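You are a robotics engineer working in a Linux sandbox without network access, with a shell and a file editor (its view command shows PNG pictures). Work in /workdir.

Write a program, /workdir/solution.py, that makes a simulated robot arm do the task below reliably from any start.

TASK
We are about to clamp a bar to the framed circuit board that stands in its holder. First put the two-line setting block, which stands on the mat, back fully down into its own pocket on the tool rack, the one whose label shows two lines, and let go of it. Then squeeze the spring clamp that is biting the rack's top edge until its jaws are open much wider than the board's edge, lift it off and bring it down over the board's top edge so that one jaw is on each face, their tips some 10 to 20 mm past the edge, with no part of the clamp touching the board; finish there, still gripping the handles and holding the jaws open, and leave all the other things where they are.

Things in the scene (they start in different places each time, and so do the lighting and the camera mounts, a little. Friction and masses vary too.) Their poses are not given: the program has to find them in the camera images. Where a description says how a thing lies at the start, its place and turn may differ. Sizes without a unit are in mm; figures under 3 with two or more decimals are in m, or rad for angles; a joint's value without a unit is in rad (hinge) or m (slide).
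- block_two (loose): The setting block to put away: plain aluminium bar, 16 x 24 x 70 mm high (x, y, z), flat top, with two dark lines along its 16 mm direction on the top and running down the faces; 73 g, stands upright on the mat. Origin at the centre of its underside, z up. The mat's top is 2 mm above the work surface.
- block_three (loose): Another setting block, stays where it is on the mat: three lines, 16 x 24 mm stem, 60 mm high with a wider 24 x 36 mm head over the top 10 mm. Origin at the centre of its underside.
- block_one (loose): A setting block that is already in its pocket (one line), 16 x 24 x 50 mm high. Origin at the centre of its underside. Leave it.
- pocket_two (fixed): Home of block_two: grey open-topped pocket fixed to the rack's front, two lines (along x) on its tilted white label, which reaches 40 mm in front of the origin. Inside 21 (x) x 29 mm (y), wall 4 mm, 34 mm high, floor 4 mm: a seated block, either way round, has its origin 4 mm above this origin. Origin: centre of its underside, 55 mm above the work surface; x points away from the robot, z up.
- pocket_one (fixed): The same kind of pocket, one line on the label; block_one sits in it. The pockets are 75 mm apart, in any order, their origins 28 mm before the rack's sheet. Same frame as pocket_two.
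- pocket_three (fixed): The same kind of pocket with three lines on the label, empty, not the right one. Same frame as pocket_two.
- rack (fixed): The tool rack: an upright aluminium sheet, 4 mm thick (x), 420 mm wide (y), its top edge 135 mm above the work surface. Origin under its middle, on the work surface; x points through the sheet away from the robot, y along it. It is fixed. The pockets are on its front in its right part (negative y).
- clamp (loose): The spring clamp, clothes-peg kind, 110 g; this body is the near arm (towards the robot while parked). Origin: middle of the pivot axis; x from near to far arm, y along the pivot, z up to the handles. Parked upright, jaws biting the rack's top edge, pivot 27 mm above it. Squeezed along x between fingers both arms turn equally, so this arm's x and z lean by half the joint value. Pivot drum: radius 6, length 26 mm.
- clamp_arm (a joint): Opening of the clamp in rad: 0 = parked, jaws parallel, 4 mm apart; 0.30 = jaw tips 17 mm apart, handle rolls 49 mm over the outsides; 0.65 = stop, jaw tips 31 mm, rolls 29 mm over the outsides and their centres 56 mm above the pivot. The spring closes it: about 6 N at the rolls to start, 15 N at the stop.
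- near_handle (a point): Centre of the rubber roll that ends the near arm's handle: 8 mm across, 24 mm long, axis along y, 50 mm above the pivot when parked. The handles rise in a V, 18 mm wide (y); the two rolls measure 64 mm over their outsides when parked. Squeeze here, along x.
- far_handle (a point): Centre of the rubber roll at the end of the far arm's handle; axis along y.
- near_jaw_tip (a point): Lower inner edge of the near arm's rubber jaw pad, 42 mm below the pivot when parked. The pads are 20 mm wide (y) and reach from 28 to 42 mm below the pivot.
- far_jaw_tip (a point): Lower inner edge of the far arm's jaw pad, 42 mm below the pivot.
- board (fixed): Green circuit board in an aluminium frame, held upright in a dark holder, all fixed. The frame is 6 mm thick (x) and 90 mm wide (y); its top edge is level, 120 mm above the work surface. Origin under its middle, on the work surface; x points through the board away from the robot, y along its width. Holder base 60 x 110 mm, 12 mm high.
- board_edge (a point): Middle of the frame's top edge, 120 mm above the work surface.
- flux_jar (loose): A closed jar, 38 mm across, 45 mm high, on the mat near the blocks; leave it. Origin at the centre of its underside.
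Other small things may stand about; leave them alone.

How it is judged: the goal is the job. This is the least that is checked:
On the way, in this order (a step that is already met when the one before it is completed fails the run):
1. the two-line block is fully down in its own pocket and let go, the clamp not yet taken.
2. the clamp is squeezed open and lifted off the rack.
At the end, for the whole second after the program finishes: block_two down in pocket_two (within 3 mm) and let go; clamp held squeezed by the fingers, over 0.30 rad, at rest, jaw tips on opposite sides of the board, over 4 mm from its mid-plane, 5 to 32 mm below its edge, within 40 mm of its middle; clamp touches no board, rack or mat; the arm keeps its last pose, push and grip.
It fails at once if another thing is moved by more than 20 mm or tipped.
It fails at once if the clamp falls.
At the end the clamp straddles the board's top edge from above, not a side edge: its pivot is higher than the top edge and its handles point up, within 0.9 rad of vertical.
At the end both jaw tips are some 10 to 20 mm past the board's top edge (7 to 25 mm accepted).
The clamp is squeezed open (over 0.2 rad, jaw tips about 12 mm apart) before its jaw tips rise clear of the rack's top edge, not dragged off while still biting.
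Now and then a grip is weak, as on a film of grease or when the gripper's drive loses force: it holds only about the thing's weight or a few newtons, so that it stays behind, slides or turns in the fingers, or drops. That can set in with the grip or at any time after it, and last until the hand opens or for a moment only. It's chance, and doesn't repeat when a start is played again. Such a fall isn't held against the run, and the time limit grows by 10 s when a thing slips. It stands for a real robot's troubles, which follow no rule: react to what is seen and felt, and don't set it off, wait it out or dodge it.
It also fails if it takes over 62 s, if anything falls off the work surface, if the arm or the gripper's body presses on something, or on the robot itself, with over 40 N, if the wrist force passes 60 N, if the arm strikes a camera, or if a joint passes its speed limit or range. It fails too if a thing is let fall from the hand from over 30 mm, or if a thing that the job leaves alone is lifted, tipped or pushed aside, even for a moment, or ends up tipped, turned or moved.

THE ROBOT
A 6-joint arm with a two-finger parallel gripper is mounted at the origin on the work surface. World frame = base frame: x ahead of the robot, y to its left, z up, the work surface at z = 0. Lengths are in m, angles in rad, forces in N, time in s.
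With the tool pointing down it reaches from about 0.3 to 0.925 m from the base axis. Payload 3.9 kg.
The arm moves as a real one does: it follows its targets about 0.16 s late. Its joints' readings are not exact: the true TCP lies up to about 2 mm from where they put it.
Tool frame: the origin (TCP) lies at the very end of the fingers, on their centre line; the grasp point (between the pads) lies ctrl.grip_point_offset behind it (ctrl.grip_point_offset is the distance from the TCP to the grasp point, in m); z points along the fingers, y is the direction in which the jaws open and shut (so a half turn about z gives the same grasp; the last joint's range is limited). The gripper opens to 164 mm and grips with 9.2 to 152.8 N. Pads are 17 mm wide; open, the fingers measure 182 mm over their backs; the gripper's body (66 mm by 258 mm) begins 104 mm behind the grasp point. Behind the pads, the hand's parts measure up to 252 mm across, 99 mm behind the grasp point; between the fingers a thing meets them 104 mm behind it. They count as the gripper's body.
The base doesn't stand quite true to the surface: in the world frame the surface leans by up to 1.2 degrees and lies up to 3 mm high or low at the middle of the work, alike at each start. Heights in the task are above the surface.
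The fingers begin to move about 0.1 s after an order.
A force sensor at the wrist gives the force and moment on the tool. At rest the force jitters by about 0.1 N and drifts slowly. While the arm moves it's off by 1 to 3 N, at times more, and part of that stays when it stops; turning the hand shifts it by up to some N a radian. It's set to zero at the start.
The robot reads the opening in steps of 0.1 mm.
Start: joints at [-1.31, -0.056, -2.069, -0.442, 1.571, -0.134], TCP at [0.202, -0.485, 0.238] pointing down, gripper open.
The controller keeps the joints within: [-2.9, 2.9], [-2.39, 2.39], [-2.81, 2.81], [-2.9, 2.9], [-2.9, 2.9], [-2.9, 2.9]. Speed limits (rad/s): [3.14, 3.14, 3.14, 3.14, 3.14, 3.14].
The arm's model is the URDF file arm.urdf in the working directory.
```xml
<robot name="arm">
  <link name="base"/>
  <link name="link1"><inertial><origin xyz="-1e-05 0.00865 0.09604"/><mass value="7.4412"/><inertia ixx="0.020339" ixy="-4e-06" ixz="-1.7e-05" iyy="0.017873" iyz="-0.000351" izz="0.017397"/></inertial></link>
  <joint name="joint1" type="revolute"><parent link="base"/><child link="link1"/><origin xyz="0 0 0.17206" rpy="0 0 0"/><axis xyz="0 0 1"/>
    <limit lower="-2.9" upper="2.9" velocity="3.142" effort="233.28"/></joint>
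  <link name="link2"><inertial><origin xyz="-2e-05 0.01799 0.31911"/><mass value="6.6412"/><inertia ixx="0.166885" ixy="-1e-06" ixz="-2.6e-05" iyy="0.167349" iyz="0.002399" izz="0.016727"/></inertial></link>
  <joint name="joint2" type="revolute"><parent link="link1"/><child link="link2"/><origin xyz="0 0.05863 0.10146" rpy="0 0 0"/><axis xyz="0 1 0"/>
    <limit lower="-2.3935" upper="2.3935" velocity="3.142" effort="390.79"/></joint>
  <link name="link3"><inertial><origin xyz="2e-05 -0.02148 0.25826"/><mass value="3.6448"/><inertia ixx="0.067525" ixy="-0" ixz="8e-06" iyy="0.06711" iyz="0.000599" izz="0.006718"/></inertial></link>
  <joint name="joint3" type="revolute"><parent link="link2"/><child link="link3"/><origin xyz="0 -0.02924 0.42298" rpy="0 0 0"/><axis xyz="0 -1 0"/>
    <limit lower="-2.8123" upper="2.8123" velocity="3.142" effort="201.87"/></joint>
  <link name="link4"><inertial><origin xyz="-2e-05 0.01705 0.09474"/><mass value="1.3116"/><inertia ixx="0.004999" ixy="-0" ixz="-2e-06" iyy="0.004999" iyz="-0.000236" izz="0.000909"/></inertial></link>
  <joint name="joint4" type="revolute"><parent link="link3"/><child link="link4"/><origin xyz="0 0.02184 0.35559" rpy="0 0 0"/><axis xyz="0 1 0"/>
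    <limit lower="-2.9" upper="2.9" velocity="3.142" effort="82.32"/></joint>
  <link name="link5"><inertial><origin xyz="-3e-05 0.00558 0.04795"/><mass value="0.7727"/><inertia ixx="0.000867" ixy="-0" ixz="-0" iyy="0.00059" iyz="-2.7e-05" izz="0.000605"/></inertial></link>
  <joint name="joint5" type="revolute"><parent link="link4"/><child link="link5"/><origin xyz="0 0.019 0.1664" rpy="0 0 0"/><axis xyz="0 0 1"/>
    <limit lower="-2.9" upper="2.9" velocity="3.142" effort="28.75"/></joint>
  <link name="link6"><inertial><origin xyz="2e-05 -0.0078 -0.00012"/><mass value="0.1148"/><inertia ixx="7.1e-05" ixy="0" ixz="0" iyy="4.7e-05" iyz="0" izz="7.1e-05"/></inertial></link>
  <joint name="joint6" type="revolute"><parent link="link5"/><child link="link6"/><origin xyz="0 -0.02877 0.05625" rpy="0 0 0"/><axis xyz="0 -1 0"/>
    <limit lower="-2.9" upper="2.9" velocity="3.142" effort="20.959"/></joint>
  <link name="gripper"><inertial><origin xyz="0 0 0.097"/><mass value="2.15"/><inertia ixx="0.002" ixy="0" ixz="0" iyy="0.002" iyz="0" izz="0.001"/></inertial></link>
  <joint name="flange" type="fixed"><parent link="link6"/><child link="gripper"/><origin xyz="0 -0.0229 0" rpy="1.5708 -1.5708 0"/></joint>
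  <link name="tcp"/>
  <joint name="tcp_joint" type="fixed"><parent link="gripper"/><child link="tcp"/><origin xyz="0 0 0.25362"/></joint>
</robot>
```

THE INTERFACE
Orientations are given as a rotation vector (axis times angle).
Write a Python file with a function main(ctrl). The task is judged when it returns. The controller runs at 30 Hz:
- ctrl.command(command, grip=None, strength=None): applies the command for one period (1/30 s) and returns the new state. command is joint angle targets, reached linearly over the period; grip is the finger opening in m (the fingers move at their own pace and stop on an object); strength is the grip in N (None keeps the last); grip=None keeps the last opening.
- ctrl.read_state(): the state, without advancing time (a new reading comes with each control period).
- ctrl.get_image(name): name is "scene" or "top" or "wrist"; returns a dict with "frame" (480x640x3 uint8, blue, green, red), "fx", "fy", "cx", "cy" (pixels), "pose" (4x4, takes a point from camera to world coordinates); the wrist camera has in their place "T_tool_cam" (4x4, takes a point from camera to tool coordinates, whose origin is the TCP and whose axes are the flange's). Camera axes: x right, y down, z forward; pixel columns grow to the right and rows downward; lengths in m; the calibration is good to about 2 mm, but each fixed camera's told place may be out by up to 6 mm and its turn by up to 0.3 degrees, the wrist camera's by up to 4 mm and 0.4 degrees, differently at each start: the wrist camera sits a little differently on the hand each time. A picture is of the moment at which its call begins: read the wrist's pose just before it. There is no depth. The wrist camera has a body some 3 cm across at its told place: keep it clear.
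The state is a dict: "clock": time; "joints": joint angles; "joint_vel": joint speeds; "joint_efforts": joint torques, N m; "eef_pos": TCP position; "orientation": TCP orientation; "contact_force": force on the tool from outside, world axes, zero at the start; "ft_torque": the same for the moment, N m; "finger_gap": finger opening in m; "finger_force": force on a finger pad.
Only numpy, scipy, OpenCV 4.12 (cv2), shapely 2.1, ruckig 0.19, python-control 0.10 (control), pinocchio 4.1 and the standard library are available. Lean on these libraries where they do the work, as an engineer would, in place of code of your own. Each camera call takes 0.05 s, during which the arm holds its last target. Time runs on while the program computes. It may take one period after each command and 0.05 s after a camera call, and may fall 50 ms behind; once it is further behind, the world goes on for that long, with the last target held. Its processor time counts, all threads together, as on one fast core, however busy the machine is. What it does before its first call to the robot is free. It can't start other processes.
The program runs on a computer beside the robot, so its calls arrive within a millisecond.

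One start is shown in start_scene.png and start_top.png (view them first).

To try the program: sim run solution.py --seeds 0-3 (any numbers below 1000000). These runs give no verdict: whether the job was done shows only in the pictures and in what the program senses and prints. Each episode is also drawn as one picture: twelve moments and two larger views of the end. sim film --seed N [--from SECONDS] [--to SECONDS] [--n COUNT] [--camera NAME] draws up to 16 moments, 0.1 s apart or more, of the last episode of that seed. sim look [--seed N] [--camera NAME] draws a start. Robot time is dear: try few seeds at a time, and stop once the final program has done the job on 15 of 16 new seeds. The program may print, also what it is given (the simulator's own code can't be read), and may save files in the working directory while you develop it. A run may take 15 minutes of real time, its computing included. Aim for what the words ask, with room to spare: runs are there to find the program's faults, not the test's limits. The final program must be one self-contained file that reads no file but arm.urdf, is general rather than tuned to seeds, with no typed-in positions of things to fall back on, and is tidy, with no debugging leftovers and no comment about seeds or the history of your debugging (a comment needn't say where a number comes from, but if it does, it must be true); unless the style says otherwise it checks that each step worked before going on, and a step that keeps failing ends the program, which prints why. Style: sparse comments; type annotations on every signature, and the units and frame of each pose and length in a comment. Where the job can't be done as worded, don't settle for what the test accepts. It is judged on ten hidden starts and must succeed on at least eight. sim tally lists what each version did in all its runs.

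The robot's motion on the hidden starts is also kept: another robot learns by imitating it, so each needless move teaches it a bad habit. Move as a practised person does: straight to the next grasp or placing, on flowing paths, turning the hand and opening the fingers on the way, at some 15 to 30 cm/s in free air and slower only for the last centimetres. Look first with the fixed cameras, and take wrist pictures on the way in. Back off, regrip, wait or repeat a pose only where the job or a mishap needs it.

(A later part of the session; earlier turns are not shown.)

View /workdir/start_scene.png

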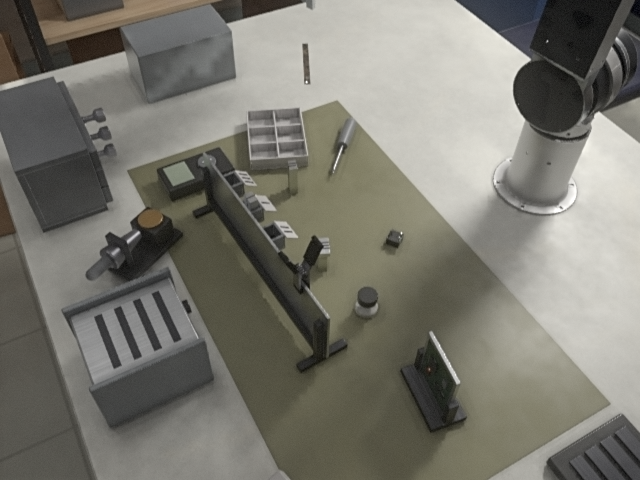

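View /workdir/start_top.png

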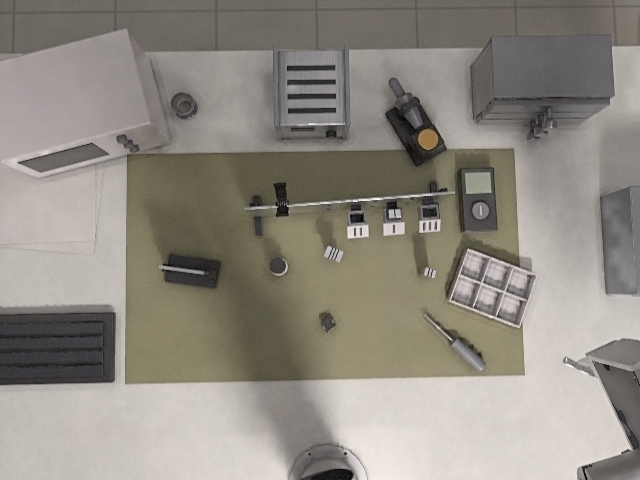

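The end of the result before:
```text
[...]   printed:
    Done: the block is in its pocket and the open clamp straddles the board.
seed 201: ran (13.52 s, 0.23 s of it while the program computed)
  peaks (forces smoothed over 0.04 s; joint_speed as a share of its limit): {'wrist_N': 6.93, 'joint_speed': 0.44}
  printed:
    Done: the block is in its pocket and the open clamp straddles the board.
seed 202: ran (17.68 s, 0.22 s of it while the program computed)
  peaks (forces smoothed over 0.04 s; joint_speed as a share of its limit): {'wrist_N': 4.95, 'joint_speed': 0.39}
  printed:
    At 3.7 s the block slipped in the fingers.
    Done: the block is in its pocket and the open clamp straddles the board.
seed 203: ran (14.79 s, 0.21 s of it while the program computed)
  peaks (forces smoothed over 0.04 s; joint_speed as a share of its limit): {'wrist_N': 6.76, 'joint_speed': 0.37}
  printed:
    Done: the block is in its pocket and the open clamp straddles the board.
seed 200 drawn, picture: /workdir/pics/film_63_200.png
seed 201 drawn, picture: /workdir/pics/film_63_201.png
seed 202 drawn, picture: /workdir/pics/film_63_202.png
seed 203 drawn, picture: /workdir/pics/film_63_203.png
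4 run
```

```bash
cd /workdir && sim tally | tail -2; cat > dev/ends.py <<'E'
import cv2,glob,sys,numpy as np
rows=[]
for s in sys.argv[1:]:
    f=sorted(glob.glob(f'pics/film_*_{s}.png'),key=lambda f:int(f.split('_')[1]))[-1]
    im=cv2.imread(f); w=im[675:,:600]; t=im[675:,600:]
    a=cv2.resize(w[130:290,210:390],(405,360),interpolation=cv2.INTER_CUBIC)
    b=cv2.resize(t[130:310,160:460],(600,360),interpolation=cv2.INTER_CUBIC)
    r=np.hstack([a,b]); cv2.putText(r,s,(5,30),0,0.9,(0,255,255),2); rows.append(r)
if len(rows)%2: rows.append(rows[0]*0)
cv2.imwrite('/tmp/c.png',np.vstack([np.hstack(rows[i:i+2]) for i in range(0,len(rows),2)]))
E
python3 dev/ends.py 200 201 202 203
```

View /tmp/c.png

```text
version 26, dev/still.py: 1 runs, on seeds 102; peak wrist force 0 N, highest fall 0 mm, largest shift of a thing to be left alone 56 mm
version 27, solution.py as it stands: 4 runs, on seeds 200-203; peak wrist force 7 N, highest fall 0 mm, largest shift of a thing to be left alone 0 mm
```

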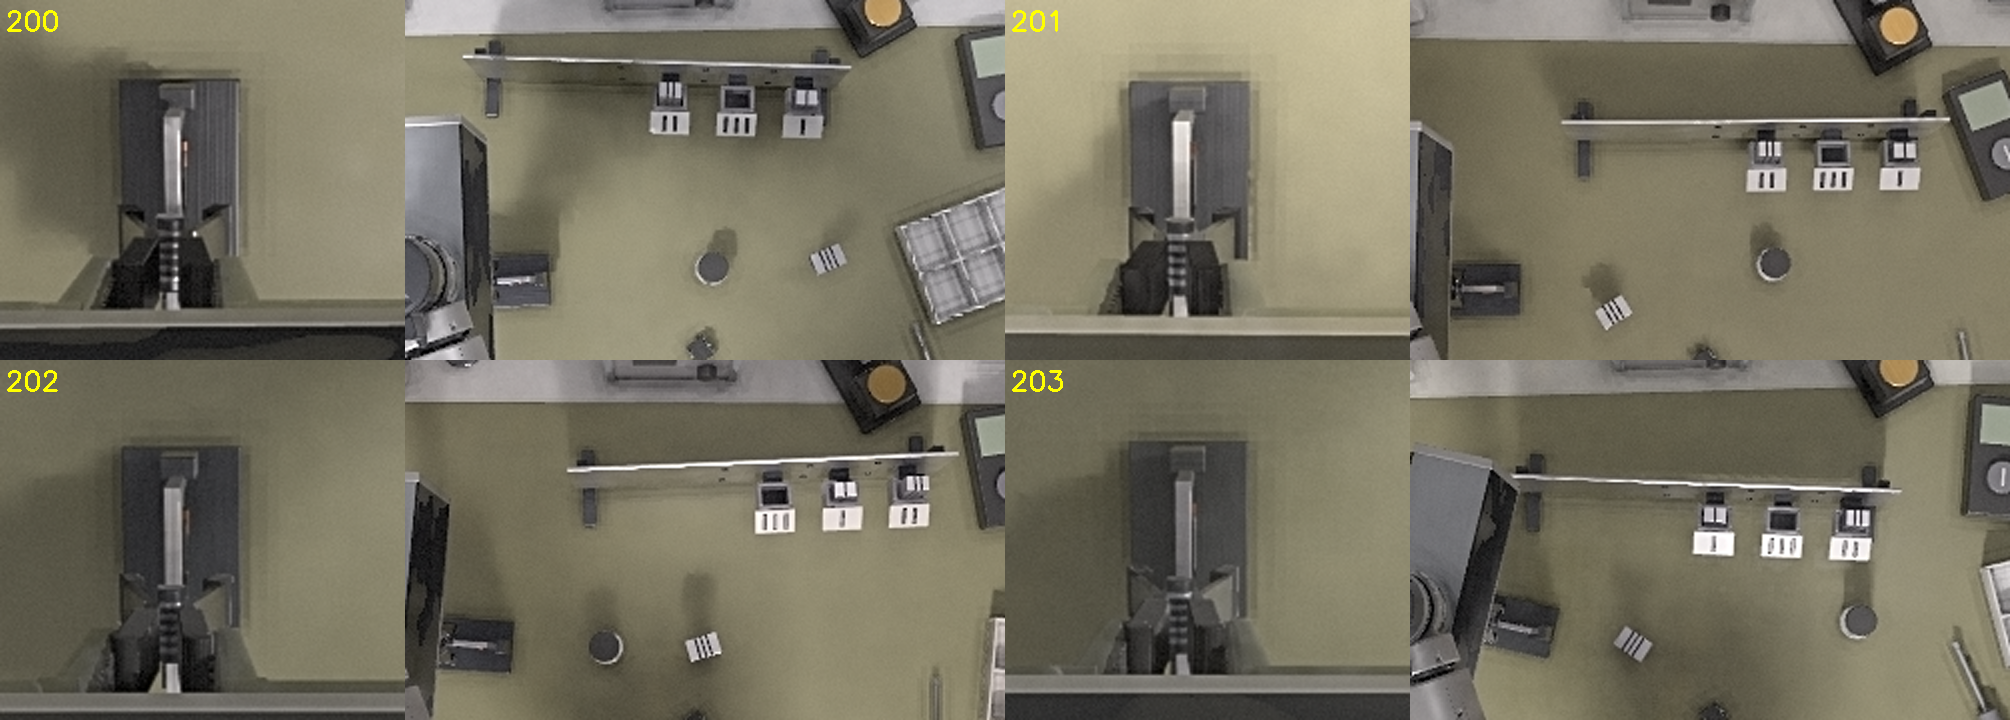

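```bash
cd /workdir && sim run solution.py --seeds 204-209 | grep -v drawn; sim tally | tail -1; python3 dev/ends.py 204 205 206 207 208 209
```

View /tmp/c.png

```text
seed 204: ran (14.22 s, 0.17 s of it while the program computed)
  peaks (forces smoothed over 0.04 s; joint_speed as a share of its limit): {'wrist_N': 5.81, 'joint_speed': 0.38}
  printed:
    Done: the block is in its pocket and the open clamp straddles the board.
seed 205: ran (13.8 s, 0.17 s of it while the program computed)
  peaks (forces smoothed over 0.04 s; joint_speed as a share of its limit): {'wrist_N': 7.39, 'joint_speed': 0.47}
  printed:
    Done: the block is in its pocket and the open clamp straddles the board.
seed 206: ran (14.02 s, 0.18 s of it while the program computed)
  peaks (forces smoothed over 0.04 s; joint_speed as a share of its limit): {'wrist_N': 7.69, 'joint_speed': 0.35}
  printed:
    Done: the block is in its pocket and the open clamp straddles the board.
seed 207: ran (14.45 s, 0.18 s of it while the program computed)
  peaks (forces smoothed over 0.04 s; joint_speed as a share of its limit): {'wrist_N': 7.37, 'joint_speed': 0.37}
  printed:
    Done: the block is in its pocket and the open clamp straddles the board.
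seed 208: ran (15.16 s, 0.17 s of it while the program computed)
  peaks (forces smoothed over 0.04 s; joint_speed as a share of its limit): {'wrist_N': 7.43, 'joint_speed': 0.54}
  printed:
    Done: the block is in its pocket and the open clamp straddles the board.
seed 209: ran (14.17 s, 0.17 s of it while the program computed)
  peaks (forces smoothed over 0.04 s; joint_speed as a share of its limit): {'wrist_N': 6.24, 'joint_speed': 0.32}
  printed:
    Done: the block is in its pocket and the open clamp straddles the board.
6 run
version 27, solution.py as it stands: 10 runs, on seeds 200-209; peak wrist force 8 N, highest fall 0 mm, largest shift of a thing to be left alone 0 mm
```

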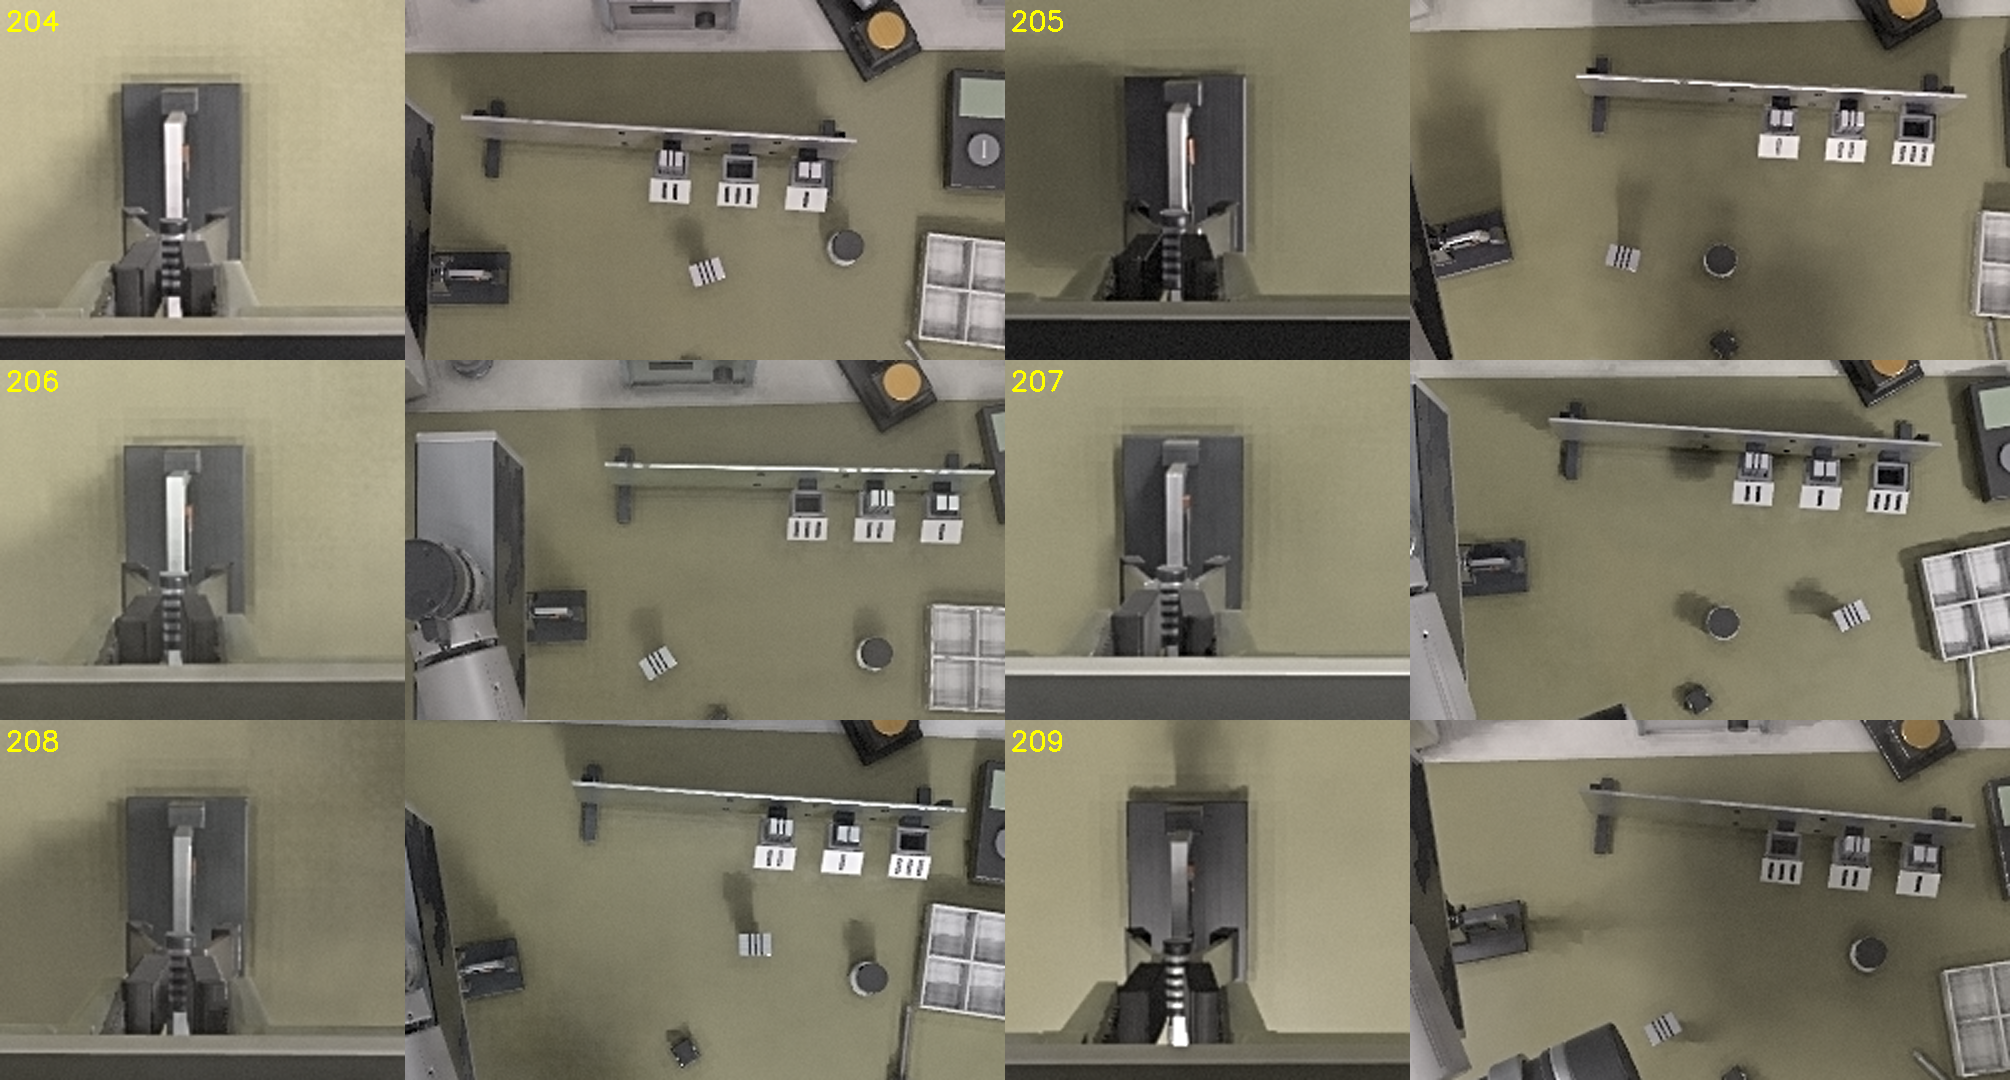

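```bash
cd /workdir && sim run solution.py --seeds 210-215 | grep -v drawn; sim tally | tail -1; python3 dev/ends.py 210 211 212 213 214 215
```

View /tmp/c.png

```text
seed 210: ran (15.99 s, 0.17 s of it while the program computed)
  peaks (forces smoothed over 0.04 s; joint_speed as a share of its limit): {'wrist_N': 6.89, 'joint_speed': 0.54}
  printed:
    Done: the block is in its pocket and the open clamp straddles the board.
seed 211: ran (15.11 s, 0.19 s of it while the program computed)
  peaks (forces smoothed over 0.04 s; joint_speed as a share of its limit): {'wrist_N': 7.15, 'joint_speed': 0.51}
  printed:
    Done: the block is in its pocket and the open clamp straddles the board.
seed 212: ran (20.15 s, 0.15 s of it while the program computed)
  peaks (forces smoothed over 0.04 s; joint_speed as a share of its limit): {'wrist_N': 6.57, 'joint_speed': 0.33}
  printed:
    At 3.5 s the block slipped in the fingers.
    At 6.6 s the block slipped in the fingers.
    Done: the block is in its pocket and the open clamp straddles the board.
seed 213: ran (13.88 s, 0.17 s of it while the program computed)
  peaks (forces smoothed over 0.04 s; joint_speed as a share of its limit): {'wrist_N': 7.57, 'joint_speed': 0.45}
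  printed:
    Done: the block is in its pocket and the open clamp straddles the board.
seed 214: ran (13.61 s, 0.19 s of it while the program computed)
  peaks (forces smoothed over 0.04 s; joint_speed as a share of its limit): {'wrist_N': 6.77, 'joint_speed': 0.3}
  printed:
    Done: the block is in its pocket and the open clamp straddles the board.
seed 215: ran (16.47 s, 0.23 s of it while the program computed)
  peaks (forces smoothed over 0.04 s; joint_speed as a share of its limit): {'wrist_N': 5.52, 'joint_speed': 0.33}
  printed:
    At 3.6 s the block slipped in the fingers.
    Done: the block is in its pocket and the open clamp straddles the board.
6 run
version 27, solution.py as it stands: 16 runs, on seeds 200-215; peak wrist force 8 N, highest fall 0 mm, largest shift of a thing to be left alone 0 mm
```

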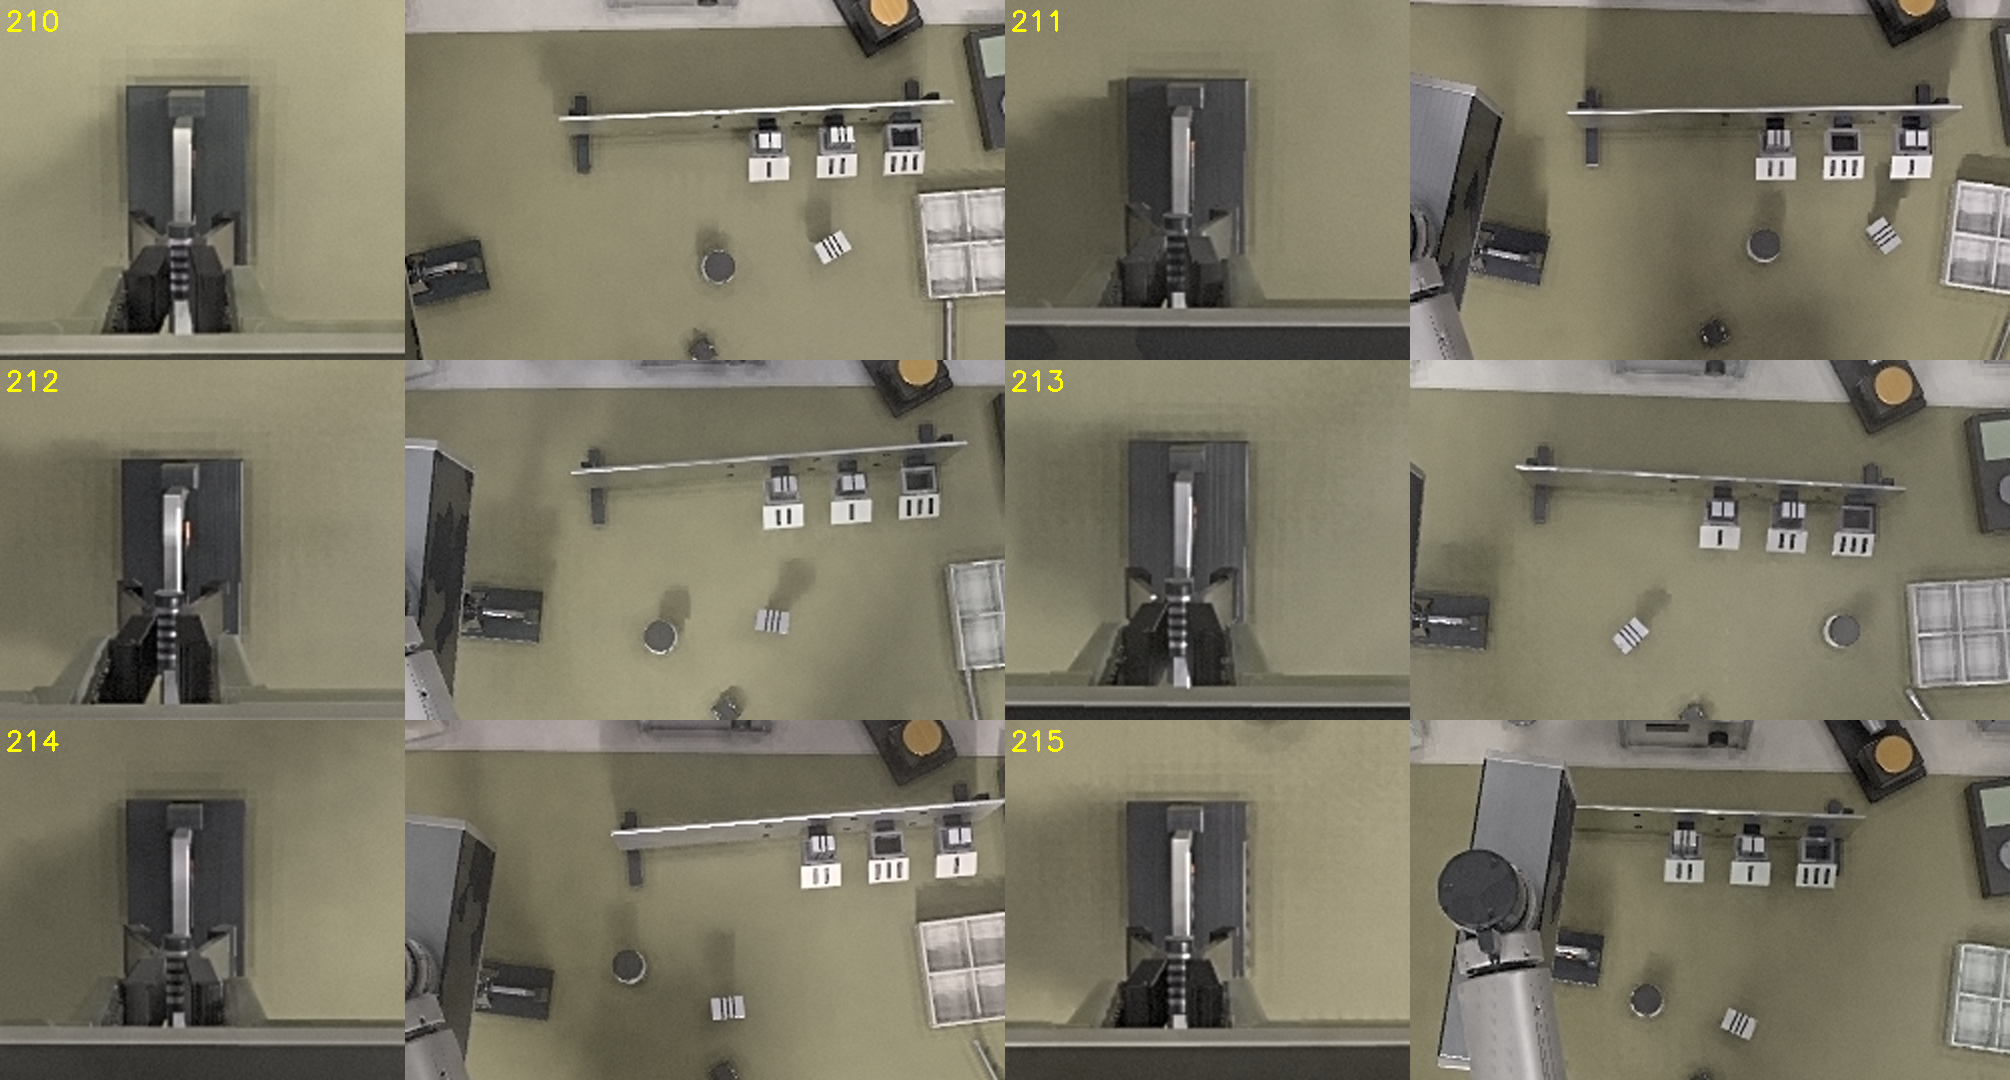

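```bash
cd /workdir && f=$(sim film --seed 212 --from 3.0 --to 10.5 --n 16 --camera wrist | sed 's/picture: //'); cp $f /tmp/c.png; rm -rf __pycache__; sim tally | tail -1
```

View /tmp/c.png

```text
version 27, solution.py as it stands: 16 runs, on seeds 200-215; peak wrist force 8 N, highest fall 0 mm, largest shift of a thing to be left alone 0 mm
```

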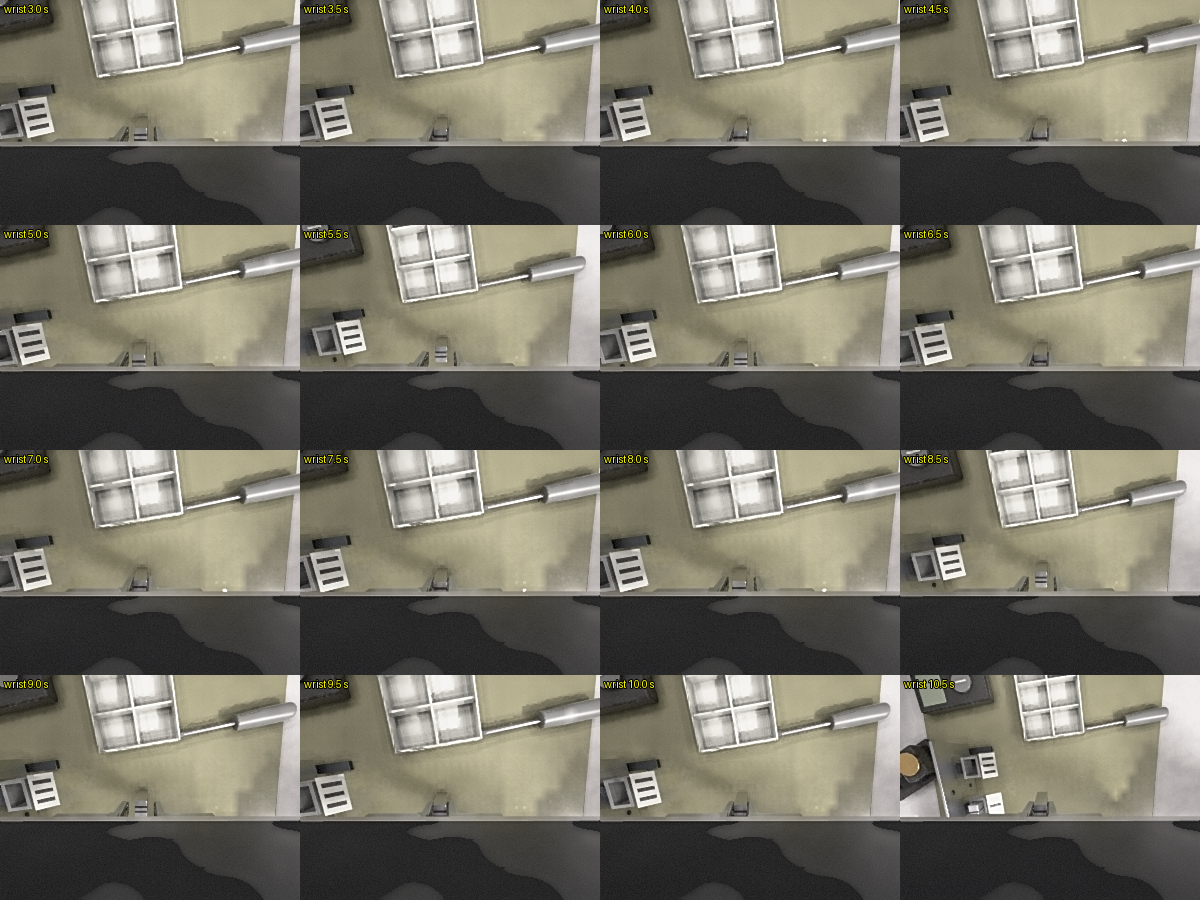

